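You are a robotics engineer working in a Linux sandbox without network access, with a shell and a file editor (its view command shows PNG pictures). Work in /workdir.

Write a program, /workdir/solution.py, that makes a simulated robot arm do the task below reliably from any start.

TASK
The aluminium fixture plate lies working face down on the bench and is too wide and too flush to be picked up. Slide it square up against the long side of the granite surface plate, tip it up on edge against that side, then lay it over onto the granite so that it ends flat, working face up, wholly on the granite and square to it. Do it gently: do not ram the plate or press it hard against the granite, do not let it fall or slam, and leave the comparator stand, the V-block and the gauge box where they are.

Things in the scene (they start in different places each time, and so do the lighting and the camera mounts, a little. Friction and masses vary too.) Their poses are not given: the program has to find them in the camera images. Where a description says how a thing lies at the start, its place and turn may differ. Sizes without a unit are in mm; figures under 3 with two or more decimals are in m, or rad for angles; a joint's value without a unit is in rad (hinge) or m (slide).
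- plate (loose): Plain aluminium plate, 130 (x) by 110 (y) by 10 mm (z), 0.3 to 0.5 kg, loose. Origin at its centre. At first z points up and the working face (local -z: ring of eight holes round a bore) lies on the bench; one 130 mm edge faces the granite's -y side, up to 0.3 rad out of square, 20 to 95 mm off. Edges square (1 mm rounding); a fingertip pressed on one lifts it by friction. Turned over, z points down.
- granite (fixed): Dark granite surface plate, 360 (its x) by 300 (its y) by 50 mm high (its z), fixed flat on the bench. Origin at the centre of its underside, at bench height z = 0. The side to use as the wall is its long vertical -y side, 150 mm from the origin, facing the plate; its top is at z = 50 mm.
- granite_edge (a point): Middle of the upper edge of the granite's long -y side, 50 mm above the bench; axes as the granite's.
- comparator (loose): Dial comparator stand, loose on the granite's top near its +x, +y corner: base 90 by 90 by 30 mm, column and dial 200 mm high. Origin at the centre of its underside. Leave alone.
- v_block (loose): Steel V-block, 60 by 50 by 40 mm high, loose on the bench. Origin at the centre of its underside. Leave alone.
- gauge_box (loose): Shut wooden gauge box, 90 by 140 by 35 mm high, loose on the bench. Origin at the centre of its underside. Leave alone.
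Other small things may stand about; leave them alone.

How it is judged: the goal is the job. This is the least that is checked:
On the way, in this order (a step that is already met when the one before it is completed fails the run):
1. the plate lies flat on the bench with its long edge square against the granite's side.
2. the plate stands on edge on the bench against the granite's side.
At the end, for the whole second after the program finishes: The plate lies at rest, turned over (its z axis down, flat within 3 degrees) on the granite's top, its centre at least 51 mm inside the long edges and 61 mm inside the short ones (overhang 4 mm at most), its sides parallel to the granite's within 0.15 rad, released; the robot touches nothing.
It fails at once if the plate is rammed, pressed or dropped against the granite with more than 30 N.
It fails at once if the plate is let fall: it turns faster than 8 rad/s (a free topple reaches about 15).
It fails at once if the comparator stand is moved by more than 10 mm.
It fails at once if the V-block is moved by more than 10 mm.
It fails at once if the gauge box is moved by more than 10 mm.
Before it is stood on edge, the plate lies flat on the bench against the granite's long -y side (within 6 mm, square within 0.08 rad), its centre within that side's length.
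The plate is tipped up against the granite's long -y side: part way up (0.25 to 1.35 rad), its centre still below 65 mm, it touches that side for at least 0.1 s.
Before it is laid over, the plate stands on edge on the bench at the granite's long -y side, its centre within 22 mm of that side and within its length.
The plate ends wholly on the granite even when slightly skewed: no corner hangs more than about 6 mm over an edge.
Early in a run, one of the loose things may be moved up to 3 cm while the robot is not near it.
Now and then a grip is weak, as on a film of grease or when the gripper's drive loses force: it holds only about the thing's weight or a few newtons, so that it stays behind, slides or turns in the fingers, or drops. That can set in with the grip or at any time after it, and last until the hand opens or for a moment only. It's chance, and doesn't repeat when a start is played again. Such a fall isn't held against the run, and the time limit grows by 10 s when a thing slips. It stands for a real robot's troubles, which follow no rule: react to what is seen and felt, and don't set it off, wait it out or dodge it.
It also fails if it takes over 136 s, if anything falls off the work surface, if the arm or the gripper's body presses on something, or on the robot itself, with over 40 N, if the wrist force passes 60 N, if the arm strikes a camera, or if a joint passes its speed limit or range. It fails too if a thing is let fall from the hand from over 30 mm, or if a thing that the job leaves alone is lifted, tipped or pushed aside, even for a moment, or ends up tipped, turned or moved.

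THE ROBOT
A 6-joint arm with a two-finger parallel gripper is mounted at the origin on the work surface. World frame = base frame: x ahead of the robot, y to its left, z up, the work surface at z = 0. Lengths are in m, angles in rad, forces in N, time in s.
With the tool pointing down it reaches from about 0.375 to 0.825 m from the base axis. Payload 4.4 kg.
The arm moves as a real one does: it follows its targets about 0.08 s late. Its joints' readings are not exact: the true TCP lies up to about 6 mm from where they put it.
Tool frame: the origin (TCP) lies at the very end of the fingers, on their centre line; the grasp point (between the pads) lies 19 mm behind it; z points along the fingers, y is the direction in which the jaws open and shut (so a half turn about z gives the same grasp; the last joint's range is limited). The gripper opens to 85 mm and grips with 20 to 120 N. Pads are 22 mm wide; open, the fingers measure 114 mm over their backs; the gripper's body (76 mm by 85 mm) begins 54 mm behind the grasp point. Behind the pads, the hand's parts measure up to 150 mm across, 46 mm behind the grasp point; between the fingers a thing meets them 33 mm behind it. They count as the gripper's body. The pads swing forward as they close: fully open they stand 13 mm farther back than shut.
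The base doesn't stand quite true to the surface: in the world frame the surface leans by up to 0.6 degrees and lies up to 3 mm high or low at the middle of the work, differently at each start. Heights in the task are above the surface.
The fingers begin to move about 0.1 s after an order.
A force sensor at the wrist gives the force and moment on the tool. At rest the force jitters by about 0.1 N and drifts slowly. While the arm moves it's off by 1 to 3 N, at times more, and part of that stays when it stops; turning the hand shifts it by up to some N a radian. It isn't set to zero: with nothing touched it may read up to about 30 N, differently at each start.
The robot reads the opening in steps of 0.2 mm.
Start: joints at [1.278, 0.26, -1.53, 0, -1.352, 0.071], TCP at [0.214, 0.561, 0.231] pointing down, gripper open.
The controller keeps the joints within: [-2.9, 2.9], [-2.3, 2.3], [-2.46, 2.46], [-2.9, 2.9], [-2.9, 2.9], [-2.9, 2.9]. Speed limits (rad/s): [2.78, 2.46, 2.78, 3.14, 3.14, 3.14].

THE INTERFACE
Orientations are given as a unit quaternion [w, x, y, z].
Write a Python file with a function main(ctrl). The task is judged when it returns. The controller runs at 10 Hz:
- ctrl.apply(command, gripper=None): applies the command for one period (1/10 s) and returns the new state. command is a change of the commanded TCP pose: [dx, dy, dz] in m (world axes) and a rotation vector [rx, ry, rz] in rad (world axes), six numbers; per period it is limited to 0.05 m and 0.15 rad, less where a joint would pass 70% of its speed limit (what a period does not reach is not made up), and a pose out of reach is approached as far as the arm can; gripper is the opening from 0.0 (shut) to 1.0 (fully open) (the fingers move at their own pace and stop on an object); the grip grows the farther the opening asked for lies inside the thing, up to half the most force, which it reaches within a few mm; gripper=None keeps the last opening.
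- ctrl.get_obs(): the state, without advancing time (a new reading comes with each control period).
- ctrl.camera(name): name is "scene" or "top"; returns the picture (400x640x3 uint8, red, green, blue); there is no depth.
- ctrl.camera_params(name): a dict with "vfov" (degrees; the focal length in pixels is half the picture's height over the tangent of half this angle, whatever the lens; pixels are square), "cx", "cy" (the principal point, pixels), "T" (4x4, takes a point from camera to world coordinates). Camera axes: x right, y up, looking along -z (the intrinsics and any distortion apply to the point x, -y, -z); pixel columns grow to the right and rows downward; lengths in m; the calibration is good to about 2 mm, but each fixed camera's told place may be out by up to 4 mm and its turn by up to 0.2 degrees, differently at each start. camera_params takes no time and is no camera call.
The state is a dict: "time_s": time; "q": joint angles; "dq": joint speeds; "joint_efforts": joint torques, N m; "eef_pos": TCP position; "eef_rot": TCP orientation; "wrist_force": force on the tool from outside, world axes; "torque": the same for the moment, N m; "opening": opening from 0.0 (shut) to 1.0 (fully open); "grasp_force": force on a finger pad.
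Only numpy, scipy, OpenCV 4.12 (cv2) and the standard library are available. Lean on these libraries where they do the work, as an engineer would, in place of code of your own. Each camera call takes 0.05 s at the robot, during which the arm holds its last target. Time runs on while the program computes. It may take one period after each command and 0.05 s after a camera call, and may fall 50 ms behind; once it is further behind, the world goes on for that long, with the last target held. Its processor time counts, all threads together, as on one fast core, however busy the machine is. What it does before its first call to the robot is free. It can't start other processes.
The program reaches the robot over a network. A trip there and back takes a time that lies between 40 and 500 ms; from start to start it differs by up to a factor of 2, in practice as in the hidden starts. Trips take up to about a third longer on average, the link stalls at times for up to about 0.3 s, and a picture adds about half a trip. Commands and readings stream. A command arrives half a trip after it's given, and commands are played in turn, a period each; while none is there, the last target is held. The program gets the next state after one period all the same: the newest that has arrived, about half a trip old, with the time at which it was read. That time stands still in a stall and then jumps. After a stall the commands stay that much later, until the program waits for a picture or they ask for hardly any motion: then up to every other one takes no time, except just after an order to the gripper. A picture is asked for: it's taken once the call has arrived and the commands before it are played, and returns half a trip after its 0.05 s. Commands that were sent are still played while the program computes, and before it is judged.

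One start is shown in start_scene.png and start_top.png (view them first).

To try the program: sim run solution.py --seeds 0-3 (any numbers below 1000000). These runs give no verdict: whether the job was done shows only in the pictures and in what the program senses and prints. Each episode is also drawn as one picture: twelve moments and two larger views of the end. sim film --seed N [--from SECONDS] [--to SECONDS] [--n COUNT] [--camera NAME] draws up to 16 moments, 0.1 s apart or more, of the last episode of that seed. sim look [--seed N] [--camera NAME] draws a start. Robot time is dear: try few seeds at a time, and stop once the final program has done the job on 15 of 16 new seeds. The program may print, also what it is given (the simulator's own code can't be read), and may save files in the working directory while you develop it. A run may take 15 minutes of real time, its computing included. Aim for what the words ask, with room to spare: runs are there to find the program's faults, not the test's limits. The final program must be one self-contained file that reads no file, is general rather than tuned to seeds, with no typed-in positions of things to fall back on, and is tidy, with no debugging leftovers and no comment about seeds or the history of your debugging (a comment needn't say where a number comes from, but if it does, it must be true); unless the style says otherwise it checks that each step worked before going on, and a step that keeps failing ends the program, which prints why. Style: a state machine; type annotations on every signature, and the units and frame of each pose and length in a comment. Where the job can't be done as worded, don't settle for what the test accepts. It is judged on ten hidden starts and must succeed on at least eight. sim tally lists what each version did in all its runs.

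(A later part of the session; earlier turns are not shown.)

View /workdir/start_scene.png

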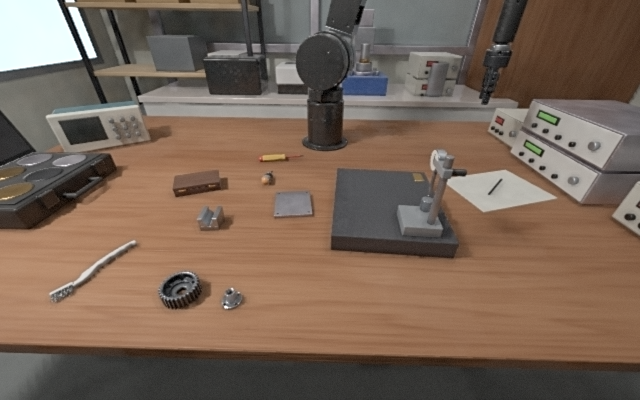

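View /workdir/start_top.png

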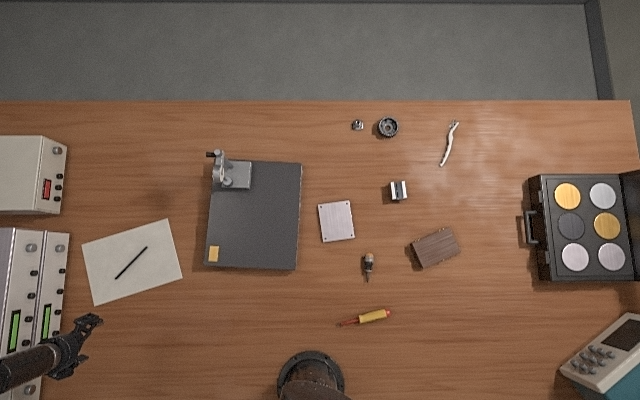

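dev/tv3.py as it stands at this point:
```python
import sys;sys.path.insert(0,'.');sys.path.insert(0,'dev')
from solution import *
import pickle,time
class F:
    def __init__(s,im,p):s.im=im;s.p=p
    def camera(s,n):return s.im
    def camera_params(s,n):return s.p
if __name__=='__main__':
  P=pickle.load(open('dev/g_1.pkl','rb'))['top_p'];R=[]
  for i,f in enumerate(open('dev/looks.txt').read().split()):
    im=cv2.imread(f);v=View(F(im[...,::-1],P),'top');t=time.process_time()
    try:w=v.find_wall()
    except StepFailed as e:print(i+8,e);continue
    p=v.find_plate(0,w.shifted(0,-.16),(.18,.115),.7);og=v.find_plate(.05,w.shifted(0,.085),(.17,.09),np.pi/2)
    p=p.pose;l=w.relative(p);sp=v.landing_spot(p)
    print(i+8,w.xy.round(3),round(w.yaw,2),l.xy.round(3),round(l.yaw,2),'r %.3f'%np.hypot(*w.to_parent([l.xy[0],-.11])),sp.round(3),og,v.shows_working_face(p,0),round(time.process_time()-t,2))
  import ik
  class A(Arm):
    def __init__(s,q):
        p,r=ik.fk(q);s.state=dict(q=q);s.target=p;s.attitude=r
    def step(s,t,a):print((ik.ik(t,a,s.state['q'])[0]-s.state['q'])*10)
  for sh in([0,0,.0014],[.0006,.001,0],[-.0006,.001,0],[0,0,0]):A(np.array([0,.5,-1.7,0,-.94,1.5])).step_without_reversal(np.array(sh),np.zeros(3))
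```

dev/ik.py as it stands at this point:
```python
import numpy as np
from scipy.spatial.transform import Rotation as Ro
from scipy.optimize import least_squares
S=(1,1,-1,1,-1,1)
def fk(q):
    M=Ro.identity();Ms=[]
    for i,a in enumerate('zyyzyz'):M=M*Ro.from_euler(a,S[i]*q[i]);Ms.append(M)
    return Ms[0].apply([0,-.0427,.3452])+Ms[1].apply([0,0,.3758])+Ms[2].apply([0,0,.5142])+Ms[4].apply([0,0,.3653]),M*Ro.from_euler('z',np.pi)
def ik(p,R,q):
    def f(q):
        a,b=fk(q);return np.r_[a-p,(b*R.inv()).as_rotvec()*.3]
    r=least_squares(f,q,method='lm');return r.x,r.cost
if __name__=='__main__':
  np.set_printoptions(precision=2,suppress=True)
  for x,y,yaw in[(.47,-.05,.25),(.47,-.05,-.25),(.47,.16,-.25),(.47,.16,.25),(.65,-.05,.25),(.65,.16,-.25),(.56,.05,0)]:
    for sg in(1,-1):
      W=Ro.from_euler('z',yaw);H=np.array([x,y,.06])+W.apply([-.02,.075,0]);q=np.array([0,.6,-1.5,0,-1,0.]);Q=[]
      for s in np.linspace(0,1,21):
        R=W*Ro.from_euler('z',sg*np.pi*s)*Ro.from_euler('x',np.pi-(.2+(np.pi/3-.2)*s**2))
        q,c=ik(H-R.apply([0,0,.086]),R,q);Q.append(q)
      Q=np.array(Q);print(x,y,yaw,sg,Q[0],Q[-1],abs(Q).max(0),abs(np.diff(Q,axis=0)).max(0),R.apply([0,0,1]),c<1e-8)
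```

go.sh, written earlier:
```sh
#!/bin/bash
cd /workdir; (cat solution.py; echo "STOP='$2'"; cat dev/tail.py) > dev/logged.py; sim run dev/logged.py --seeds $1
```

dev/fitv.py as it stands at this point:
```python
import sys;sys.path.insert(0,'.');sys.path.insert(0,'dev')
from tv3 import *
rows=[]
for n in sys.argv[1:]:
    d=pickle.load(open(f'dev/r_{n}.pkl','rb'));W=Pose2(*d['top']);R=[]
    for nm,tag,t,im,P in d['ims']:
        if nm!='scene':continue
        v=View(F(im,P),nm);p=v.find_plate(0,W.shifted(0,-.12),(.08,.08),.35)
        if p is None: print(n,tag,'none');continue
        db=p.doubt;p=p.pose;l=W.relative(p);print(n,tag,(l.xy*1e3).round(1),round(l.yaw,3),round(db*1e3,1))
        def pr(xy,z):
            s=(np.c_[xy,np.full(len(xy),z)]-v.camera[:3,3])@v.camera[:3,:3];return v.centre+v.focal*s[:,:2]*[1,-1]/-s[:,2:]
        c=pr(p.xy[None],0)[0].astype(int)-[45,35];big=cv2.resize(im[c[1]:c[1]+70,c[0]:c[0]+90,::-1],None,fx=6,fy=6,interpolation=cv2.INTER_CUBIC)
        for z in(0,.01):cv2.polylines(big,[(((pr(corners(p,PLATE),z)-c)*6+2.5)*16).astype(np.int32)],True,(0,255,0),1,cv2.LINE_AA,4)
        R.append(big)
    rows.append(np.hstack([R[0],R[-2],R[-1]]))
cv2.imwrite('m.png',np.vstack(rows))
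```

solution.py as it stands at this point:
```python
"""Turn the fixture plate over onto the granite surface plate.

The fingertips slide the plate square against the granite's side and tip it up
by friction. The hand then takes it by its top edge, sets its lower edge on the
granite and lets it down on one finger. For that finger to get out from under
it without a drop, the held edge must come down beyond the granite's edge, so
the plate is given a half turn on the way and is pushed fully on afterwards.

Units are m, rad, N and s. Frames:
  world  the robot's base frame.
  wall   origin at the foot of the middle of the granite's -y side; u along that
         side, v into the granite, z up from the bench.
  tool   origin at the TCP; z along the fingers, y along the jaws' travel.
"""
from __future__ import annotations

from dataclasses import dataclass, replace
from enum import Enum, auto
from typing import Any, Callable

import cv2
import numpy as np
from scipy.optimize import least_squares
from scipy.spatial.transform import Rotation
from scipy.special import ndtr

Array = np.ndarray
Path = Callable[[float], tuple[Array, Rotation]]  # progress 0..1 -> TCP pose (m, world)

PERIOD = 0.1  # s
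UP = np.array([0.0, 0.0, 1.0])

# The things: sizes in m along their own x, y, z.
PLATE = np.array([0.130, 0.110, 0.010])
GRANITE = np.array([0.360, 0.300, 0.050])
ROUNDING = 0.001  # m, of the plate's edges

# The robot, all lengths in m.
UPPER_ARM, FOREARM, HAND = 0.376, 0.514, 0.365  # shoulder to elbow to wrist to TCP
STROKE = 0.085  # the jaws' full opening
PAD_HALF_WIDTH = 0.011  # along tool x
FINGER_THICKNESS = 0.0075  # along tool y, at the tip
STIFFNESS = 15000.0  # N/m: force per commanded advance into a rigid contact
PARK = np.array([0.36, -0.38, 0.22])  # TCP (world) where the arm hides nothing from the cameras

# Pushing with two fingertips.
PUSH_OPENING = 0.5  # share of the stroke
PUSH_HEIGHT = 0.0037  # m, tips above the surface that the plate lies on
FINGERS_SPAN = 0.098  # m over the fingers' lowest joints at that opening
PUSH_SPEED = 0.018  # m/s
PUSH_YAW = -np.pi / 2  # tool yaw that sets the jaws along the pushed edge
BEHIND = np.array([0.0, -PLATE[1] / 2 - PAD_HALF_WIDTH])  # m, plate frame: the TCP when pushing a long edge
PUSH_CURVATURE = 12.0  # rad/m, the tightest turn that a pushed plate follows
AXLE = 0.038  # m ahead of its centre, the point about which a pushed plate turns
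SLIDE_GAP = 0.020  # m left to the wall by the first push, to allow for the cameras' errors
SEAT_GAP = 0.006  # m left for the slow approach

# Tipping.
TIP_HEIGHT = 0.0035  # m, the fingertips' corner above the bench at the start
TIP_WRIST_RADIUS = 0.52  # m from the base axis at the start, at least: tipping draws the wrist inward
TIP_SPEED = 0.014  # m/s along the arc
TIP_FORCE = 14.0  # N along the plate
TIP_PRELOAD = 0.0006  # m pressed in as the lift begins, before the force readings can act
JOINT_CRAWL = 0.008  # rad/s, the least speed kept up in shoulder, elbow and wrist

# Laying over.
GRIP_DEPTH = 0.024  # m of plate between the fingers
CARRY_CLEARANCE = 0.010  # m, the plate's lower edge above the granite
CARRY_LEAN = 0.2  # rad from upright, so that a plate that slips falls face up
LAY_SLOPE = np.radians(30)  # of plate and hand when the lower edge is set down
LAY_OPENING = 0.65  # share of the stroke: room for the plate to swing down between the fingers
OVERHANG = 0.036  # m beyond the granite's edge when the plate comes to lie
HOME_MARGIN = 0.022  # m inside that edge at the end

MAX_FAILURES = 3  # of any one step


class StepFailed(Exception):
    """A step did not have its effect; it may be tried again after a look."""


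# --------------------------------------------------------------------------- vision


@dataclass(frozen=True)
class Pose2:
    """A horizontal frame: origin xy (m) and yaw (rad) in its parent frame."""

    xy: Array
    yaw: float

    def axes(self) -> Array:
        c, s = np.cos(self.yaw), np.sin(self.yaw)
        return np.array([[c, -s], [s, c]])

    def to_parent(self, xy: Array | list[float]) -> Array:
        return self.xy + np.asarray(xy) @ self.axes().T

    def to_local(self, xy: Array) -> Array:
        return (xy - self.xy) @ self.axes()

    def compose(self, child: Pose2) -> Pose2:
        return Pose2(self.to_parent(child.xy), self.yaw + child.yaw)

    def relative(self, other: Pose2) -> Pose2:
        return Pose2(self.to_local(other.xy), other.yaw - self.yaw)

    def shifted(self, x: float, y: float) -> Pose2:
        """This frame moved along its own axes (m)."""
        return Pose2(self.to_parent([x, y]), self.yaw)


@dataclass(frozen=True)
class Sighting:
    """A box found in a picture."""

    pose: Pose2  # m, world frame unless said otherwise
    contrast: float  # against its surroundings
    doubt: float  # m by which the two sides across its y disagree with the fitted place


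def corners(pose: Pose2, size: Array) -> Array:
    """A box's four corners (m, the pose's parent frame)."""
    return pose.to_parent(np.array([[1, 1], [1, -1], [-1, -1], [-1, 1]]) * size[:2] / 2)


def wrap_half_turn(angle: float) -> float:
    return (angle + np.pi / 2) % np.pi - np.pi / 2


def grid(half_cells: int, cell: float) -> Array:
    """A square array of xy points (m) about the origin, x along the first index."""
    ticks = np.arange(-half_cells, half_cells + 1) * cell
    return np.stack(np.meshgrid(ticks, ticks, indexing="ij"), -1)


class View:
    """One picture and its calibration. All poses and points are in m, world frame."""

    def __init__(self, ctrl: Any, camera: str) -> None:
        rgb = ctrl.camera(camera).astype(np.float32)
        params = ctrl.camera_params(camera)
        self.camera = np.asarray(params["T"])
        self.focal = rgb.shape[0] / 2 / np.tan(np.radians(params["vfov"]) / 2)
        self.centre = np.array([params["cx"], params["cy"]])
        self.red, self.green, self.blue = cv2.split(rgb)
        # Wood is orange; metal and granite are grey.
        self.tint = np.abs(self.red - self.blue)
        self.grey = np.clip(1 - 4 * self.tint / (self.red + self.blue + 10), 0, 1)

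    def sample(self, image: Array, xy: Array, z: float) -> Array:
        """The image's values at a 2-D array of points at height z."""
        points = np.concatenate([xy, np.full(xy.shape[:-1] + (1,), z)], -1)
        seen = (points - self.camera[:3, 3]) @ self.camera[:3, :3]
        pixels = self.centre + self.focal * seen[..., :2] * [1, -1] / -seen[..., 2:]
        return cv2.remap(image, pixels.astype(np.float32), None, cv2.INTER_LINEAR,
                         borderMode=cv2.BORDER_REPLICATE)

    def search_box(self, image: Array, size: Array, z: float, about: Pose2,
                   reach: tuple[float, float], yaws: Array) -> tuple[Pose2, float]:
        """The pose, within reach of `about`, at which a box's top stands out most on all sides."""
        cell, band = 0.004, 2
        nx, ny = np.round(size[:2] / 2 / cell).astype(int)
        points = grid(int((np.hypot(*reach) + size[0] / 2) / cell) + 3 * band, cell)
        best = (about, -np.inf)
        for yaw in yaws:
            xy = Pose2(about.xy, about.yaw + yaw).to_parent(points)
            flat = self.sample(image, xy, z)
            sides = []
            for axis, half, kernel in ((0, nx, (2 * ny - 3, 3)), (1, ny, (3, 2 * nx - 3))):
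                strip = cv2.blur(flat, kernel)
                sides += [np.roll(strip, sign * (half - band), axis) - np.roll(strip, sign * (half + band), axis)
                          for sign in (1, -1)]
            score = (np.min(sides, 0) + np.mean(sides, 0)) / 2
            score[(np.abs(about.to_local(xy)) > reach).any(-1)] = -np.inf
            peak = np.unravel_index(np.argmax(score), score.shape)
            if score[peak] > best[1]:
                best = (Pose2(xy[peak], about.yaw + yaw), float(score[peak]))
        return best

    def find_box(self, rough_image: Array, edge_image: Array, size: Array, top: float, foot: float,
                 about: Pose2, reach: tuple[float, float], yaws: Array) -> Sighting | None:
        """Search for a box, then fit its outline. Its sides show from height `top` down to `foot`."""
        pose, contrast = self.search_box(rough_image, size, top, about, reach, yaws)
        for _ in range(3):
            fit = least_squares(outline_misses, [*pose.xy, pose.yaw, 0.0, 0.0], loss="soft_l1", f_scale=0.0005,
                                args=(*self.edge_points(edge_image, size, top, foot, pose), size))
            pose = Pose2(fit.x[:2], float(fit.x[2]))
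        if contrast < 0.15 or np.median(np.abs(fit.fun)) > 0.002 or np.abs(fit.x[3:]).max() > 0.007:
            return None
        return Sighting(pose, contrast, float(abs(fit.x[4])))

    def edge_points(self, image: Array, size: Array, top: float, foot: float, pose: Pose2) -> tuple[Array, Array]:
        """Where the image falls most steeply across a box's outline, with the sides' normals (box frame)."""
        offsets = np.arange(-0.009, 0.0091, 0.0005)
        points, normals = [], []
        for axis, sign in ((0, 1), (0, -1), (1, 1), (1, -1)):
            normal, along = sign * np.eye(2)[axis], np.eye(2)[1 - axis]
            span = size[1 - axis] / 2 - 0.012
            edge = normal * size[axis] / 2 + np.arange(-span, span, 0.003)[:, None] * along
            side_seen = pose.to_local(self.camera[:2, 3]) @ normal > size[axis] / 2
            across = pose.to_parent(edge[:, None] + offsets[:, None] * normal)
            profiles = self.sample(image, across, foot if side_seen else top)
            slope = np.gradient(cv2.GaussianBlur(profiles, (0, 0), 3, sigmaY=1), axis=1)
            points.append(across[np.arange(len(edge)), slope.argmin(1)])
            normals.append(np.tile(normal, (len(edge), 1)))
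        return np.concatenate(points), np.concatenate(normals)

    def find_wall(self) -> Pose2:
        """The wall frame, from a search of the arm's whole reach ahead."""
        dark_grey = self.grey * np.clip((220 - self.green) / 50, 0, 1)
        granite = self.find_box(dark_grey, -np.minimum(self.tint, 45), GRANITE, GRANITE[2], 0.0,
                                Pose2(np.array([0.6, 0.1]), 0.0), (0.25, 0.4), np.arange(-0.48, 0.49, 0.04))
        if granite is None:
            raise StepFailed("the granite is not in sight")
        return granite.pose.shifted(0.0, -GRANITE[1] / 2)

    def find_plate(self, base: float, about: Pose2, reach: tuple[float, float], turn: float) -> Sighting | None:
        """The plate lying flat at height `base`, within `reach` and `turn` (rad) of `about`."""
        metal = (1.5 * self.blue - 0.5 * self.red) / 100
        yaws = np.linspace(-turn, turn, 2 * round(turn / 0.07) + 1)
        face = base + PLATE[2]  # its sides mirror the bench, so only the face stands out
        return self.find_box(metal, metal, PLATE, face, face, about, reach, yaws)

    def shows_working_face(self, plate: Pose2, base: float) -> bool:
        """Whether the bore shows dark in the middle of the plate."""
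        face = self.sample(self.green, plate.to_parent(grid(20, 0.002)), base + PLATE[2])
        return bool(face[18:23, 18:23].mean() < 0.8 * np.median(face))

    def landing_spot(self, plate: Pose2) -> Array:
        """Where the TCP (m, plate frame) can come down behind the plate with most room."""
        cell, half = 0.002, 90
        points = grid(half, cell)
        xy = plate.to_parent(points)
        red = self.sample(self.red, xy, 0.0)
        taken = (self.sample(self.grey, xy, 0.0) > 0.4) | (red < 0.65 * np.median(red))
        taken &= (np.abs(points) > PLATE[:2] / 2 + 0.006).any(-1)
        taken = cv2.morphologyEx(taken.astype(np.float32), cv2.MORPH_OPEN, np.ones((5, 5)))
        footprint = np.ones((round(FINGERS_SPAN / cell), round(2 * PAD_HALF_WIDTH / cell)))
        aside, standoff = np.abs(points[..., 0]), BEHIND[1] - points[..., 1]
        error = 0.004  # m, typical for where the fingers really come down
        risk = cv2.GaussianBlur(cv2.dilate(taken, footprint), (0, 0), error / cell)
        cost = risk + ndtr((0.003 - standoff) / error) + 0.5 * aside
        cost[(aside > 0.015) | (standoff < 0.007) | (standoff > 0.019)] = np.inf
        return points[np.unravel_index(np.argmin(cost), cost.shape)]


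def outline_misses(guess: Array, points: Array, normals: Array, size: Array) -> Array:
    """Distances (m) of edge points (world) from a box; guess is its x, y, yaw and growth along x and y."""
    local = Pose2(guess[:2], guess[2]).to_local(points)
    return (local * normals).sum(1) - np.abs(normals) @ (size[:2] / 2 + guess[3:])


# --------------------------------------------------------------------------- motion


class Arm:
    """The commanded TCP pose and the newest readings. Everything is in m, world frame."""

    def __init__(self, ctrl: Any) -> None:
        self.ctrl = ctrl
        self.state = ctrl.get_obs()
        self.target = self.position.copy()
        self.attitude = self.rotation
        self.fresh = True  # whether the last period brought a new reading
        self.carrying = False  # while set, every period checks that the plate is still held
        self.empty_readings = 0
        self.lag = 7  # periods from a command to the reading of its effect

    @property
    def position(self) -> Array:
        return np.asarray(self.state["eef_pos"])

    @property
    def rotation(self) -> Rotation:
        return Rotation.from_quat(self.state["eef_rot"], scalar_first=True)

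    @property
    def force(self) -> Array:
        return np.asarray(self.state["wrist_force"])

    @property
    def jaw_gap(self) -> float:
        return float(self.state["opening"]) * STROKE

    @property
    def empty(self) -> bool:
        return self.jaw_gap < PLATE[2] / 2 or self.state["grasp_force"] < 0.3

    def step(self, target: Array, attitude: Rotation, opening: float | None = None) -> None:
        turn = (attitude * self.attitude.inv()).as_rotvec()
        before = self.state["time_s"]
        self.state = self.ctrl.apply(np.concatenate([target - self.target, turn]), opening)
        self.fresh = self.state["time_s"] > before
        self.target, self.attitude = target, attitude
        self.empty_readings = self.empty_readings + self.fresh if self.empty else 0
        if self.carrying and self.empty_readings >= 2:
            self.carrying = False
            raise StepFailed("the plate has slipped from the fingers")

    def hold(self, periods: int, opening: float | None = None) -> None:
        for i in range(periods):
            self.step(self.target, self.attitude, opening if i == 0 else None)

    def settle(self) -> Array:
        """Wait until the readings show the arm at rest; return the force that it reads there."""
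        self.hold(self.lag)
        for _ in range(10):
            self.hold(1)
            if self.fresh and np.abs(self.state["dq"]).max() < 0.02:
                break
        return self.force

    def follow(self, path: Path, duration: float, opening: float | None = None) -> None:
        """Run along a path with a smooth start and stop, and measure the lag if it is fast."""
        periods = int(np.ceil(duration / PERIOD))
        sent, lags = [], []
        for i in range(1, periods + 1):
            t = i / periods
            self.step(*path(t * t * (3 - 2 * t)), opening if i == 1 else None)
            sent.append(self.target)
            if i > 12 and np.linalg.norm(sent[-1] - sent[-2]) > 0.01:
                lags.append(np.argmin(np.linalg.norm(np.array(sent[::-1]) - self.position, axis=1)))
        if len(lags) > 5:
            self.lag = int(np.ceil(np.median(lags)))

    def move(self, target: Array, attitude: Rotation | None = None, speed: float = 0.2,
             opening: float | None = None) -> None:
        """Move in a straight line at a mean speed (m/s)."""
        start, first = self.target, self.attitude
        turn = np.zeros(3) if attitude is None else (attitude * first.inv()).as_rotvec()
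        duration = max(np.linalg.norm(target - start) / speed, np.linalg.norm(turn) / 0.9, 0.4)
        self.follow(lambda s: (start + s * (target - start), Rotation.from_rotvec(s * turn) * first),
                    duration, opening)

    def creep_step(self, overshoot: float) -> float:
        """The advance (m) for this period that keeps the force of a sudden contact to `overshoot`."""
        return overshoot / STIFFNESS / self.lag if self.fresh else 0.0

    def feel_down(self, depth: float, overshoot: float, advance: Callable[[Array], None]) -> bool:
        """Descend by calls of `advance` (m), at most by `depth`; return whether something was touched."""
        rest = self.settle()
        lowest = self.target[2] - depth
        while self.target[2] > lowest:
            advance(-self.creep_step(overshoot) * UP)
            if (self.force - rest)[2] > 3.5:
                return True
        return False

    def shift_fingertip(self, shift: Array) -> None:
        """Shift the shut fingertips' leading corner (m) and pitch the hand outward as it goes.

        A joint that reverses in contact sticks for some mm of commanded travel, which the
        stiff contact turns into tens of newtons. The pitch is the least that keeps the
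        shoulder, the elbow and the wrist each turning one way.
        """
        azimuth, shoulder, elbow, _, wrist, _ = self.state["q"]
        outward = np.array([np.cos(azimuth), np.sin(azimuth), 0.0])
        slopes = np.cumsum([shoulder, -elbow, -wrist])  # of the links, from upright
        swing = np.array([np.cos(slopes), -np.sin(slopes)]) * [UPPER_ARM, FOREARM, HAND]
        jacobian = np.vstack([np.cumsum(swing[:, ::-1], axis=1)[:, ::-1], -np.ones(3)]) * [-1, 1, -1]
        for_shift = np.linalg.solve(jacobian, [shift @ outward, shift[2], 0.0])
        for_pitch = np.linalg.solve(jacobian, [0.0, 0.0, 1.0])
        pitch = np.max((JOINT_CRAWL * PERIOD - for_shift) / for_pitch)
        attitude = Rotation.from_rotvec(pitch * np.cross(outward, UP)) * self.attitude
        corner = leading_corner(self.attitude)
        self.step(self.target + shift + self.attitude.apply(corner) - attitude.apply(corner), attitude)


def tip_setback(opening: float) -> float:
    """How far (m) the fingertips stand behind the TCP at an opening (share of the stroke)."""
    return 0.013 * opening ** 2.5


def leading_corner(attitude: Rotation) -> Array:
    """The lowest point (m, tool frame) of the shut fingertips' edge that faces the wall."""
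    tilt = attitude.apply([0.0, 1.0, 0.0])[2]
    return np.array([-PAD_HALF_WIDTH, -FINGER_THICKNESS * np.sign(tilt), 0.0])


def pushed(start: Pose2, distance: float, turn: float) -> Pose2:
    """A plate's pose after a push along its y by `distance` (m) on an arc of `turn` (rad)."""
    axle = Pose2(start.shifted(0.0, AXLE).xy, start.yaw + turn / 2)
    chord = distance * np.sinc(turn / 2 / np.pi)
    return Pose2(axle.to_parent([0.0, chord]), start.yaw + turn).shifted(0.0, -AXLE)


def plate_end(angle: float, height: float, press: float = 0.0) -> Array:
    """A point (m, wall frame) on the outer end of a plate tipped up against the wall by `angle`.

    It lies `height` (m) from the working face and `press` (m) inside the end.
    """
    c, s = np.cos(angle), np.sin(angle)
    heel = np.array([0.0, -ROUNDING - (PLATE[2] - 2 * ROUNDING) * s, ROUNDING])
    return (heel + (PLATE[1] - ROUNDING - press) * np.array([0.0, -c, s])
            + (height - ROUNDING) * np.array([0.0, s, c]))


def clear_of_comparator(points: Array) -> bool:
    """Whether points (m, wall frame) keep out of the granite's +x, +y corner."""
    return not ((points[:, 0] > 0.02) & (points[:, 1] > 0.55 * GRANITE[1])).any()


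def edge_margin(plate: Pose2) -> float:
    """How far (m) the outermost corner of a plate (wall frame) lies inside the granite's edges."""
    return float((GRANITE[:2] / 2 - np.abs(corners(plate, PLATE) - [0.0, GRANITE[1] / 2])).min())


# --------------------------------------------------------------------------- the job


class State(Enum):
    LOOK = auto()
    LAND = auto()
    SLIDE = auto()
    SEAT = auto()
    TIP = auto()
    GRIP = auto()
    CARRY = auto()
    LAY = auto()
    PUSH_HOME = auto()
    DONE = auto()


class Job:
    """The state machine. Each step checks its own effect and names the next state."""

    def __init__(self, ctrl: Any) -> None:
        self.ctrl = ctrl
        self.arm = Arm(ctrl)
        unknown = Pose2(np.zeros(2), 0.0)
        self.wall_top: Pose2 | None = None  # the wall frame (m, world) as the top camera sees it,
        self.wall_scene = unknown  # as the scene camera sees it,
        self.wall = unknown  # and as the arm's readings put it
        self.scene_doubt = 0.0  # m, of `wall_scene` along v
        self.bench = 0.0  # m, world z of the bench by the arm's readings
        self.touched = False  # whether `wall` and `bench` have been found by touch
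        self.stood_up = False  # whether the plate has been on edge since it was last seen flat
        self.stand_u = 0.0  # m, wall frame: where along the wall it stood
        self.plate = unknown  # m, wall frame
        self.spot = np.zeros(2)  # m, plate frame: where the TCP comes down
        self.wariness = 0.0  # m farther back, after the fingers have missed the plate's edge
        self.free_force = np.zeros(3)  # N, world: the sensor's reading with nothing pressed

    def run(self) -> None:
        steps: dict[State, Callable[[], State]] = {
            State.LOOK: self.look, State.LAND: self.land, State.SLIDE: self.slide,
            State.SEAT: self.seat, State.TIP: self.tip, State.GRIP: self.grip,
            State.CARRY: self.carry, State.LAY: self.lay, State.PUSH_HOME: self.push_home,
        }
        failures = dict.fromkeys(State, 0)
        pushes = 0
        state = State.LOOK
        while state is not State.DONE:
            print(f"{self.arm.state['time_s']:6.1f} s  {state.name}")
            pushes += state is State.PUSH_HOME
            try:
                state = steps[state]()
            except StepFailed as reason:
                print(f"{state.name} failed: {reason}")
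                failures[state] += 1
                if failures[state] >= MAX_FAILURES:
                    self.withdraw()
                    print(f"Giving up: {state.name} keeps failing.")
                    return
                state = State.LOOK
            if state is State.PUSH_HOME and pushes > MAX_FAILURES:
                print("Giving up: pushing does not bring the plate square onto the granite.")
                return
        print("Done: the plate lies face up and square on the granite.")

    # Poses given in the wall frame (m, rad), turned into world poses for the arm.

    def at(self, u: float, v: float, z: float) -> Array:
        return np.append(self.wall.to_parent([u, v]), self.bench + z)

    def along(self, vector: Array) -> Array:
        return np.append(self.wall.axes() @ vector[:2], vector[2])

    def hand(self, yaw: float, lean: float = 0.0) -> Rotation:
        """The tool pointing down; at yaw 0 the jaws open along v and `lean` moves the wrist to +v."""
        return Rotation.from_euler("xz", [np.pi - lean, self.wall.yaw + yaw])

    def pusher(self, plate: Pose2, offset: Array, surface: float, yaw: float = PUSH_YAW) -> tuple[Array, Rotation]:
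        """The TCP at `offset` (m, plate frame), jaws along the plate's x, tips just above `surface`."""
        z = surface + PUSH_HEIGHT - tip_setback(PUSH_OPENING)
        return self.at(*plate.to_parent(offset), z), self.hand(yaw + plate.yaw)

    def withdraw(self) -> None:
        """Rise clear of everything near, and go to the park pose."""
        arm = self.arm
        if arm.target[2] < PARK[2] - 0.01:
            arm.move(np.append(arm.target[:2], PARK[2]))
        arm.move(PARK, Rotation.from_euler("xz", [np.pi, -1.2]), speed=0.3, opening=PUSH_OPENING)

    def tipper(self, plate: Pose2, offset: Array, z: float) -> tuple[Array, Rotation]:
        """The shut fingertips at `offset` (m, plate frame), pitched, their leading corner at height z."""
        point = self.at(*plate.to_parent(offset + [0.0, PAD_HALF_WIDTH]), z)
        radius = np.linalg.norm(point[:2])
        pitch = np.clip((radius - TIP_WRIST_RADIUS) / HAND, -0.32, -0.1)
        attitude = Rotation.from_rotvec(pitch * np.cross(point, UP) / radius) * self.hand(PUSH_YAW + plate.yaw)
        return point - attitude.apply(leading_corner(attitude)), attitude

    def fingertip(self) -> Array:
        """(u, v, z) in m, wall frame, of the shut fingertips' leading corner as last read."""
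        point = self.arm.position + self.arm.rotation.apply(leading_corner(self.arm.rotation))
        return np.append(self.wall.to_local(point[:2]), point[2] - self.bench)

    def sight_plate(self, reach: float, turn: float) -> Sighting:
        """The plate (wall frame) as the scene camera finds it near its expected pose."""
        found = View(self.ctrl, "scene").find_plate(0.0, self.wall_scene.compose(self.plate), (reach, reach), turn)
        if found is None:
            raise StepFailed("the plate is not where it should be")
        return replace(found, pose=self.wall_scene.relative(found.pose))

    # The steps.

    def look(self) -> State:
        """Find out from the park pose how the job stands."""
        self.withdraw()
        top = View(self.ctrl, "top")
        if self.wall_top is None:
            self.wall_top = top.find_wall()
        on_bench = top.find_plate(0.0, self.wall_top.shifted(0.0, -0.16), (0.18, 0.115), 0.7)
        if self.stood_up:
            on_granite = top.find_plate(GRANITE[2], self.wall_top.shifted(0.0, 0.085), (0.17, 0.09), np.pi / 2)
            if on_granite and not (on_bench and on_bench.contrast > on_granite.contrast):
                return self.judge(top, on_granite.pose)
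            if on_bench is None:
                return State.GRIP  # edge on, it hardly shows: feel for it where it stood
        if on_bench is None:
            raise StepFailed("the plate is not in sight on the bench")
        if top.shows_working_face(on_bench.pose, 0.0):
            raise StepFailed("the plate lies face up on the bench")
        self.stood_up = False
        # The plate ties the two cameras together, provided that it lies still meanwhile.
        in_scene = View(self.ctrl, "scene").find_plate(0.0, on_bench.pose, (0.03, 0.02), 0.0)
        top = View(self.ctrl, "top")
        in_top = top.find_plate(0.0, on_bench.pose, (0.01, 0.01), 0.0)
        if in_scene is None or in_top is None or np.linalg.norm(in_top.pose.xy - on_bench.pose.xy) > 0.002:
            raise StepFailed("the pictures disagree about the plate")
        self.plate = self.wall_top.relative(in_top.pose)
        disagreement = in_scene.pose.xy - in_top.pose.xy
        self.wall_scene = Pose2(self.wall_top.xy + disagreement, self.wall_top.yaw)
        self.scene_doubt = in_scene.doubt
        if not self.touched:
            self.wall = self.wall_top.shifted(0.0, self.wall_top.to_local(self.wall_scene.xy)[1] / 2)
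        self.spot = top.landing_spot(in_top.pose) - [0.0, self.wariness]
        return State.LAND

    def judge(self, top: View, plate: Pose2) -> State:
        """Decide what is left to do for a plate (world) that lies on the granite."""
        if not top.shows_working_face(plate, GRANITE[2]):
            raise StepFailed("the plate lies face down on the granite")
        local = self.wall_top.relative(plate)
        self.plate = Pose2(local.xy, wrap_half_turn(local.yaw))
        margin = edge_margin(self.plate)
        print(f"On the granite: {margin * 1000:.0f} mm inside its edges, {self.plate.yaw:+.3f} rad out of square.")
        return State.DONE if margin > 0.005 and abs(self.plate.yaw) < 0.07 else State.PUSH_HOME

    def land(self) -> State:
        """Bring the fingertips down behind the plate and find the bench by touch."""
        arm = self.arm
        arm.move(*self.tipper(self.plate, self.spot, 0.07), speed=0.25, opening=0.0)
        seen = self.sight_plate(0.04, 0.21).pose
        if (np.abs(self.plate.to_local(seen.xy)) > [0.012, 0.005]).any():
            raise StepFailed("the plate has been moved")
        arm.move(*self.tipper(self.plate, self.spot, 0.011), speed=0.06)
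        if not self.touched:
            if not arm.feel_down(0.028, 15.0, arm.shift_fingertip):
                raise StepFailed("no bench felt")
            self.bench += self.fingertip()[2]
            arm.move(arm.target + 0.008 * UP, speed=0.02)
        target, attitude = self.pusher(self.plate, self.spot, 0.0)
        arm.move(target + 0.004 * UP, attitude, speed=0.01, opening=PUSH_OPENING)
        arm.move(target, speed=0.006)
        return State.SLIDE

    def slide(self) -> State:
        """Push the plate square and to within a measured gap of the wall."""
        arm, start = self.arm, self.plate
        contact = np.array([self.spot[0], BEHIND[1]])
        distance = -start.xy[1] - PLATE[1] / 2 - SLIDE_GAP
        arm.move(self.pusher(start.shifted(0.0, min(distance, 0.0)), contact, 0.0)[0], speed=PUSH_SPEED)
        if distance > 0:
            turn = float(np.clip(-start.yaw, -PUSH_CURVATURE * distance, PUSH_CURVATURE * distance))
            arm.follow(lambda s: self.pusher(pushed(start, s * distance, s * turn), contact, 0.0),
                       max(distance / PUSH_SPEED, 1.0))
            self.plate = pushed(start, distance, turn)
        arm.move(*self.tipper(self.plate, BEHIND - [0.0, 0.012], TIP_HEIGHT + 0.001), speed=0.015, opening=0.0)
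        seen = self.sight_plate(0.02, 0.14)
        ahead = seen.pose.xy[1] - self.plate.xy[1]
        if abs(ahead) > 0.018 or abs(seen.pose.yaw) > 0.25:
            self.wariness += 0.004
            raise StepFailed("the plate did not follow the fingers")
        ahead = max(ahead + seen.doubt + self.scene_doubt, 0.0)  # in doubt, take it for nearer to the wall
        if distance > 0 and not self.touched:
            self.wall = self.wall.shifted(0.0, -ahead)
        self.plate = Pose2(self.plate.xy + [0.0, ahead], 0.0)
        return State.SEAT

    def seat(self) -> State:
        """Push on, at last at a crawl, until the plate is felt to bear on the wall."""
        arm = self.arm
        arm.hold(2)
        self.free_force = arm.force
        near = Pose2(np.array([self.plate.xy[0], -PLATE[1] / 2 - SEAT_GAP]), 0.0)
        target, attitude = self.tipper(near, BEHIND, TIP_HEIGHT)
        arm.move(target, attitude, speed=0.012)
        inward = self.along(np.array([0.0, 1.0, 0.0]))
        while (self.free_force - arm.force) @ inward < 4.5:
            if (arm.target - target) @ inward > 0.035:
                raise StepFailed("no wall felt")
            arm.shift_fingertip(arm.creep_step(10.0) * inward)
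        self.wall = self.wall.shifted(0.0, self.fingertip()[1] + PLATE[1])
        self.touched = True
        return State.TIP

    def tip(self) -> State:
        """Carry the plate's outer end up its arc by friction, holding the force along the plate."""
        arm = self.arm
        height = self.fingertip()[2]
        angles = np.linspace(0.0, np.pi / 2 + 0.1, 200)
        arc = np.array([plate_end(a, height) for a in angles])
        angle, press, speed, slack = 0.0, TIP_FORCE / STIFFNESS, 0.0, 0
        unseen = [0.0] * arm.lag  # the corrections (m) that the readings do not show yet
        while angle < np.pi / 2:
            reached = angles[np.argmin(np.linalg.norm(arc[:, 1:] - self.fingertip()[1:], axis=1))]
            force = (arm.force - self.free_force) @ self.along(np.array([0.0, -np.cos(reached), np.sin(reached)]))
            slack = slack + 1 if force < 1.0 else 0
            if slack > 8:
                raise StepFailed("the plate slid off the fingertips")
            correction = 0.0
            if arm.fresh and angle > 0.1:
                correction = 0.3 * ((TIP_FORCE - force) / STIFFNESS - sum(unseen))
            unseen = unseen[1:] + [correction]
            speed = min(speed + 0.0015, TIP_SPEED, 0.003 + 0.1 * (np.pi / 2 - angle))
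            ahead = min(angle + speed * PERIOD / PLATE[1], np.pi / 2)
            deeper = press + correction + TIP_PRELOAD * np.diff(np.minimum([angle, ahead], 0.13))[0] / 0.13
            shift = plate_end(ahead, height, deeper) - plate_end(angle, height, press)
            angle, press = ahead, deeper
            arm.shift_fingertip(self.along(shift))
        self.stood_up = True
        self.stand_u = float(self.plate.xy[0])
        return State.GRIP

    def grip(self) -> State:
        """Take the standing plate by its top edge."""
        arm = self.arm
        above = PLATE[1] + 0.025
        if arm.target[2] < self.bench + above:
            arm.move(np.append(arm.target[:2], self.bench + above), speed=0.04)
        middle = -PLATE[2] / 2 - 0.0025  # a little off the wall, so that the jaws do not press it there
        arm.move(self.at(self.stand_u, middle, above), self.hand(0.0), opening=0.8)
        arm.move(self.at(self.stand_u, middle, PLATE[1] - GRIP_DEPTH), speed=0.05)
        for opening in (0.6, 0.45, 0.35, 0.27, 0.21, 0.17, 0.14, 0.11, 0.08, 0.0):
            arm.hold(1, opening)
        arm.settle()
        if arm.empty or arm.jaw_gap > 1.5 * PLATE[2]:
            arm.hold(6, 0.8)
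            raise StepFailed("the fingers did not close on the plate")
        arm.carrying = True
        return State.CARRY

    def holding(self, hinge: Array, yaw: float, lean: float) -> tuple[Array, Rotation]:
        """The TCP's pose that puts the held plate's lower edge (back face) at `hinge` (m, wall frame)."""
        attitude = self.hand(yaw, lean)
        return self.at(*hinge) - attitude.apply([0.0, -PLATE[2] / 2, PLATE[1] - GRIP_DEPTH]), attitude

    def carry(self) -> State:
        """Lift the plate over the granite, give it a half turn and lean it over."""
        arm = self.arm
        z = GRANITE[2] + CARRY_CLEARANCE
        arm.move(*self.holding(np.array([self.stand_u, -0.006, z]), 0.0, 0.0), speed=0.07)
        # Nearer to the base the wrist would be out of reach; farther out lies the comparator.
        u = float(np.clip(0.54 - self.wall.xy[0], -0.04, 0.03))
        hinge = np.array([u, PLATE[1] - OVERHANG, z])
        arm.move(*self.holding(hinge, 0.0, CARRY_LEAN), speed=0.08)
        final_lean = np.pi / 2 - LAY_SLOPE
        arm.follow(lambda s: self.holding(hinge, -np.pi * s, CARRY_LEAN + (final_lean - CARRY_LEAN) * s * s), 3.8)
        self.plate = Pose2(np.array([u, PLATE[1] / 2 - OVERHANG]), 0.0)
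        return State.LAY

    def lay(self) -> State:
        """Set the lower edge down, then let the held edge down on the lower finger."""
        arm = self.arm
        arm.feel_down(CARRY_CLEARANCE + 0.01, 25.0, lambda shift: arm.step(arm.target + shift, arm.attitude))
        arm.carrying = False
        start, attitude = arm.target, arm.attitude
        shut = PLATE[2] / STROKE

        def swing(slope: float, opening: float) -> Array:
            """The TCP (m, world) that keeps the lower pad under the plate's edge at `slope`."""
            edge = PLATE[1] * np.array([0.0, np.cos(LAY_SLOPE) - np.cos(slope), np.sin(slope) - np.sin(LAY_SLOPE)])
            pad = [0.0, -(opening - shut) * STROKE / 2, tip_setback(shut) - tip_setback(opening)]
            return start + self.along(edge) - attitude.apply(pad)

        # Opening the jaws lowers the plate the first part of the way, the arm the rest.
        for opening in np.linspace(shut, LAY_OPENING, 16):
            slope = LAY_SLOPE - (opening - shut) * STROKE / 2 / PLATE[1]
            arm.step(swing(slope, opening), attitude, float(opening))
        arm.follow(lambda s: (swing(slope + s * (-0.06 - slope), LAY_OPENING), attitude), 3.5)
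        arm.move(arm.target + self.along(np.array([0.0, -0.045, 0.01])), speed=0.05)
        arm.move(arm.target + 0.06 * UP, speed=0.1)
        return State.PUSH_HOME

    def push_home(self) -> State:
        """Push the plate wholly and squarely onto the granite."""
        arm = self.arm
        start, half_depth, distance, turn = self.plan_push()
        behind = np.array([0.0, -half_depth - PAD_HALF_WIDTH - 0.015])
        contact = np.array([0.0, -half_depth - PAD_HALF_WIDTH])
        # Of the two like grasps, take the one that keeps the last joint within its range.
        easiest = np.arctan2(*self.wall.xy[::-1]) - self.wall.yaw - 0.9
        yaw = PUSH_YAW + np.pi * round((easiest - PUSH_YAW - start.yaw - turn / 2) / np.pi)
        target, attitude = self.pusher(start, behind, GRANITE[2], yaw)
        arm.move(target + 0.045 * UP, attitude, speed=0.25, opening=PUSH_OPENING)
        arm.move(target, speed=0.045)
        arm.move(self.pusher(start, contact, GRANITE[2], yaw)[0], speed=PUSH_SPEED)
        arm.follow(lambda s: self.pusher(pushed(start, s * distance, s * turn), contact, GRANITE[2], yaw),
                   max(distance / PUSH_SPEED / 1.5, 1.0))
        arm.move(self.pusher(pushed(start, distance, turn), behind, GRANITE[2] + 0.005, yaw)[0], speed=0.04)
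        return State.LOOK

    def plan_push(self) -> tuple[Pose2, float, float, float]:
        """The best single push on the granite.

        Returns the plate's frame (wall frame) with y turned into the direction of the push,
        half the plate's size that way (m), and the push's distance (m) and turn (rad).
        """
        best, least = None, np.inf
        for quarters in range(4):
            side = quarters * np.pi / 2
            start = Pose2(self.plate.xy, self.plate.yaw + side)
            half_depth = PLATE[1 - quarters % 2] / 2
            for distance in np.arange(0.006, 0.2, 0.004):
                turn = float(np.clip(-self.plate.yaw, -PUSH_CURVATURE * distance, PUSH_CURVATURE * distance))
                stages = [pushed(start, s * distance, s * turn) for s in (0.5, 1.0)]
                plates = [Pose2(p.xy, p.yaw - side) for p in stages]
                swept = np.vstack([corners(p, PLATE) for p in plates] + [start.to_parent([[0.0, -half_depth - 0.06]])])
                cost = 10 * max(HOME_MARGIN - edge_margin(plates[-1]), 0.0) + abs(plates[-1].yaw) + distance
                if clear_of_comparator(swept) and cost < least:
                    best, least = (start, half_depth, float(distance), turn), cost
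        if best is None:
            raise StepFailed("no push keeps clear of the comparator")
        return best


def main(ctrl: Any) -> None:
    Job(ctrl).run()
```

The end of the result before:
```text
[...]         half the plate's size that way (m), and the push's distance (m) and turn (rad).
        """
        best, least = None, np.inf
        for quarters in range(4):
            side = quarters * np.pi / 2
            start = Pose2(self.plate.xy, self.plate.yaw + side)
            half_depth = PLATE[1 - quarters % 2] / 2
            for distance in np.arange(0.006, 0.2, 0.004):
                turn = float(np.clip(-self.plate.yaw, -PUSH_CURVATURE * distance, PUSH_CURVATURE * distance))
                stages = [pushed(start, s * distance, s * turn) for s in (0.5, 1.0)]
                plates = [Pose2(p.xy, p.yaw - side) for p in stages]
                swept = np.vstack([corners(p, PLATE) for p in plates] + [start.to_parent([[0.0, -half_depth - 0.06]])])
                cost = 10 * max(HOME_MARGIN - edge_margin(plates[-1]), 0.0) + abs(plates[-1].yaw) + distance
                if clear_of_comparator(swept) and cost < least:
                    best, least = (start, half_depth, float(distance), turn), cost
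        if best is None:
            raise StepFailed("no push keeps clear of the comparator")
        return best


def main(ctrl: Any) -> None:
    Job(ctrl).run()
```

```bash
cd /workdir; cat > dev/fp.py <<'E'
import sys;sys.path.insert(0,'.');sys.path.insert(0,'dev')
from tv3 import *
import glob
def rep(v,s,z):
    if s is None:return '-'
    xy=s.pose.to_parent(grid(22,.002));g=v.sample(v.grey,xy,z+.01);f=v.sample(v.green,s.pose.to_parent(grid(20,.002)),z+.01)
    return f"c{s.contrast:.2f} d{s.doubt*1e3:.1f} grey{np.percentile(g,15):.2f} bore{f[18:23,18:23].mean()/np.median(f):.2f} med{np.median(f):.0f}"
for n in (map(int,sys.argv[1:]) if sys.argv[1:] else range(len(glob.glob('dev/r_*')))):
    d=pickle.load(open(f'dev/r_{n}.pkl','rb'));W=Pose2(*d['top']);T=[a for a in d['ims'] if a[0]=='top']
    for a in (T[0],T[-1]):
        v=View(F(a[3],a[4]),'');b=v.find_plate(0,W.shifted(0,-.16),(.18,.115),.7);g=v.find_plate(.05,W.shifted(0,.085),(.17,.09),np.pi/2)
        print(n,round(a[2]),'bench',rep(v,b,0),'| granite',rep(v,g,.05))
im=a[3][100:300,180:480,::-1];cv2.imwrite('m.png',cv2.resize(im,None,fx=3,fy=3,interpolation=cv2.INTER_CUBIC));print(b and W.relative(b.pose))
E
python3 dev/fp.py
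```

View /workdir/m.png

```text
0 3 bench c1.09 d0.6 grey0.89 bore1.01 med186 | granite -
0 65 bench c0.16 d2.8 grey0.78 bore0.94 med76 | granite c0.81 d0.1 grey0.89 bore0.42 med172
1 4 bench c1.20 d0.3 grey0.86 bore1.00 med200 | granite -
1 71 bench - | granite c0.91 d0.1 grey0.85 bore0.34 med158
2 4 bench c1.02 d0.3 grey0.96 bore1.00 med165 | granite -
2 72 bench - | granite c1.03 d0.0 grey0.97 bore0.40 med188
3 4 bench c1.02 d0.2 grey0.91 bore1.01 med169 | granite -
3 82 bench - | granite c1.04 d0.4 grey0.91 bore0.34 med189
4 4 bench c0.87 d0.1 grey0.91 bore1.01 med142 | granite -
4 86 bench - | granite c0.85 d0.0 grey0.91 bore0.38 med161
5 4 bench c1.29 d0.1 grey0.91 bore1.02 med195 | granite -
5 75 bench c0.16 d3.2 grey0.00 bore0.98 med114 | granite c1.04 d0.4 grey0.90 bore0.32 med185
6 4 bench c1.20 d0.3 grey0.86 bore1.00 med200 | granite -
6 74 bench - | granite c0.90 d0.0 grey0.85 bore0.34 med159
7 4 bench c0.93 d0.2 grey0.86 bore1.00 med155 | granite -
7 80 bench - | granite c0.81 d0.2 grey0.86 bore0.39 med150
8 4 bench c1.06 d0.4 grey0.95 bore0.99 med163 | granite -
8 84 bench - | granite c1.06 d0.0 grey0.95 bore0.36 med182
9 4 bench c1.23 d0.0 grey0.89 bore1.01 med194 | granite -
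9 69 bench - | granite c1.02 d0.2 grey0.89 bore0.42 med186
10 4 bench c0.83 d0.1 grey0.81 bore1.01 med155 | granite -
10 78 bench - | granite c0.88 d0.1 grey0.82 bore0.41 med175
11 4 bench c1.27 d0.1 grey0.92 bore1.01 med194 | granite -
11 5 bench c1.27 d0.1 grey0.92 bore1.01 med194 | granite -
12 4 bench c1.05 d0.2 grey0.94 bore1.01 med175 | granite -
12 78 bench - | granite c1.43 d0.3 grey0.95 bore0.44 med246
13 4 bench c1.27 d0.1 grey0.92 bore1.01 med194 | granite -
13 55 bench c0.15 d1.0 grey0.00 bore1.00 med115 | granite -
Pose2(xy=array([ 0.00961762, -0.05796751]), yaw=0.014130855107997178)
```

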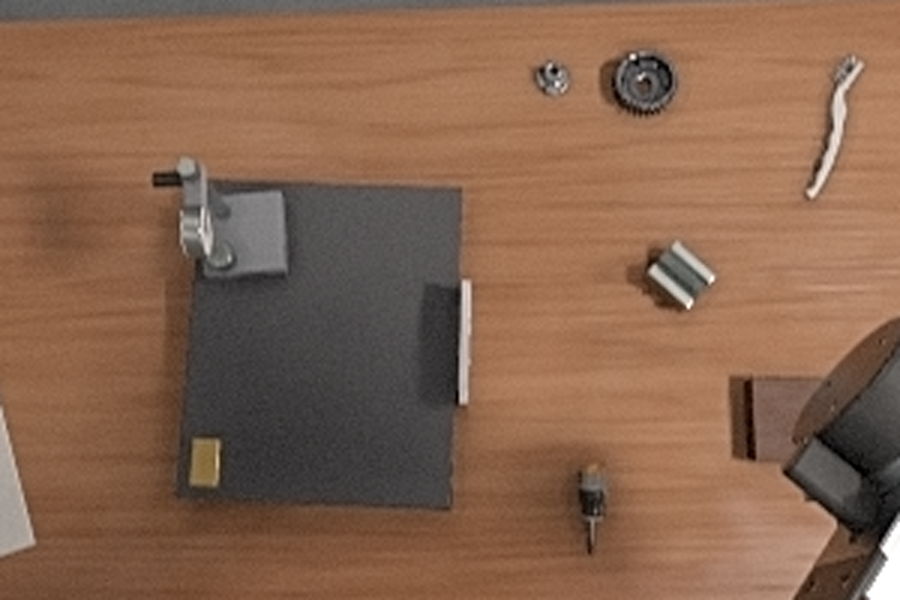

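```bash
cd /workdir && python3 - <<'E'
s=open('solution.py').read()
def rep(a,b):
    global s
    assert a in s,a
    s=s.replace(a,b)
def between(a,b,new):
    global s
    i=s.index(a);j=s.index(b,i);s=s[:i]+new+s[j:]
rep("if contrast < 0.15 or","if contrast < 0.28 or")
rep('''        self.wall_scene = unknown  # as''','''        self.wall_scene: Pose2 | None = None  # as''')
between("    def sight_plate","    # The steps",'''    def sight_plate(self, reach: float, turn: float) -> Sighting | None:
        """The plate (wall frame) near its expected pose, if the scene camera can make it out."""
        if self.wall_scene is None:
            return None
        found = View(self.ctrl, "scene").find_plate(0.0, self.wall_scene.compose(self.plate), (reach, reach), turn)
        return found and replace(found, pose=self.wall_scene.relative(found.pose))

''')
between("        if in_scene is None or in_top","        self.spot = top",'''        if in_top is None or np.linalg.norm(in_top.pose.xy - on_bench.pose.xy) > 0.002:
            raise StepFailed("the plate has been moved")
        self.plate = self.wall_top.relative(in_top.pose)
        self.wall_scene = None
        if in_scene:
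            self.wall_scene = Pose2(self.wall_top.xy + in_scene.pose.xy - in_top.pose.xy, self.wall_top.yaw)
            self.scene_doubt = in_scene.doubt
        if not self.touched:
            disagreement = self.wall_top.relative(self.wall_scene or self.wall_top).xy[1]
            self.wall = self.wall_top.shifted(0.0, disagreement / 2)
''')
rep('''        seen = self.sight_plate(0.04, 0.21).pose
        if (np.abs(self.plate.to_local(seen.xy)) >''','''        seen = self.sight_plate(0.04, 0.21)
        if seen and (np.abs(self.plate.to_local(seen.pose.xy)) >''')
between("        ahead = seen.pose.xy[1] - self.plate","        return State.SEAT",'''        if seen and (abs(seen.pose.xy[1] - self.plate.xy[1]) > 0.018 or abs(seen.pose.yaw) > 0.25):
            self.wariness += 0.004
            raise StepFailed("the plate did not follow the fingers")
        if not self.touched:
            # The gap that is left tells where the wall is for the arm; in doubt, it is nearer.
            gap = -seen.pose.xy[1] - PLATE[1] / 2 - seen.doubt - self.scene_doubt if seen else SEAT_GAP
            self.wall = self.wall.shifted(0.0, min(gap - SLIDE_GAP, 0.0))
''')
rep('''        near = Pose2(np.array([self.plate.xy[0],''','''        self.stand_u = float(self.plate.xy[0])
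        near = Pose2(np.array([self.stand_u,''')
rep("        self.stood_up = True\n        self.stand_u = float(self.plate.xy[0])\n","        self.stood_up = True\n")
rep("where along the wall it stood","where along the wall it is stood up")
rep("def leading_corner","def leading_corner")
open('solution.py','w').write(s)
E
cat > dev/sc.py <<'E'
import sys;sys.path.insert(0,'.');sys.path.insert(0,'dev')
from tv3 import *
import glob
for n in range(len(glob.glob('dev/r_*'))):
    d=pickle.load(open(f'dev/r_{n}.pkl','rb'));W=Pose2(*d['top'])
    r=[View(F(a[3],a[4]),'').find_plate(0,W.shifted(0,-.11),(.07,.07),.35) for a in d['ims'] if a[0]=='scene']
    print(n,[s and round(s.contrast,2) for s in r],end='; ')
E
python3 dev/sc.py; sed -i '/^  import ik/,$d' dev/tv3.py;  python3 dev/tv3.py | grep -c "None False"; dev/go.sh 16 drop6; dev/go.sh 29 drop18
```

```text
0 [0.59, 0.58, 0.74]; 1 [1.08, 1.1, 1.19]; 2 [0.46, 0.46, 0.64]; 3 [None, None, 0.38]; 4 [0.44, 0.45, 0.44, 0.44, None]; 5 [0.49, 0.49, 0.39]; 6 [1.08, 1.12, 1.19]; 7 [1.38, 1.43, 1.33]; 8 [0.38, 0.37, 0.34]; 9 [0.47, 0.5, 0.53]; 10 [None, None, None]; 11 [0.46, 0.36, 0.29]; 12 [0.34, 0.35, 0.44]; 13 [0.46, 0.37, 0.28, None, None, None]; 40
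seed 16: ran (82.02 s, 0.47 s of it while the program computed)
  peaks (forces smoothed over 0.04 s; joint_speed as a share of its limit): {'wrist_N': 24.4, 'joint_speed': 0.54}
  printed:
       0.0 s  LOOK
       3.0 s  LAND
      13.3 s  SLIDE
      19.3 s  SEAT
      27.7 s  TIP
      41.3 s  GRIP
      46.3 s  CARRY
    CARRY failed: the plate has slipped from the fingers
      47.6 s  LOOK
      49.2 s  GRIP
      54.4 s  CARRY
      60.5 s  LAY
      71.2 s  PUSH_HOME
      77.9 s  LOOK
    On the granite: 21 mm inside its edges, -0.005 rad out of square.
    Done: the plate lies face up and square on the granite.
    log 14
seed 16 drawn, picture: /workdir/pics/film_25_16.png
1 run
seed 29: ran (76.12 s, 0.55 s of it while the program computed)
  peaks (forces smoothed over 0.04 s; joint_speed as a share of its limit): {'wrist_N': 24.35, 'joint_speed': 0.54}
  printed:
       0.0 s  LOOK
       3.0 s  LAND
      20.1 s  SLIDE
      26.2 s  SEAT
      38.7 s  TIP
      52.2 s  GRIP
      57.6 s  CARRY
    CARRY failed: the plate has slipped from the fingers
      60.2 s  LOOK
    On the granite: 49 mm inside its edges, -0.186 rad out of square.
      62.8 s  PUSH_HOME
      70.2 s  LOOK
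    On the granite: 44 mm inside its edges, +0.000 rad out of square.
    Done: the plate lies face up and square on the granite.
    log 15
seed 29 drawn, picture: /workdir/pics/film_26_29.png
1 run
```

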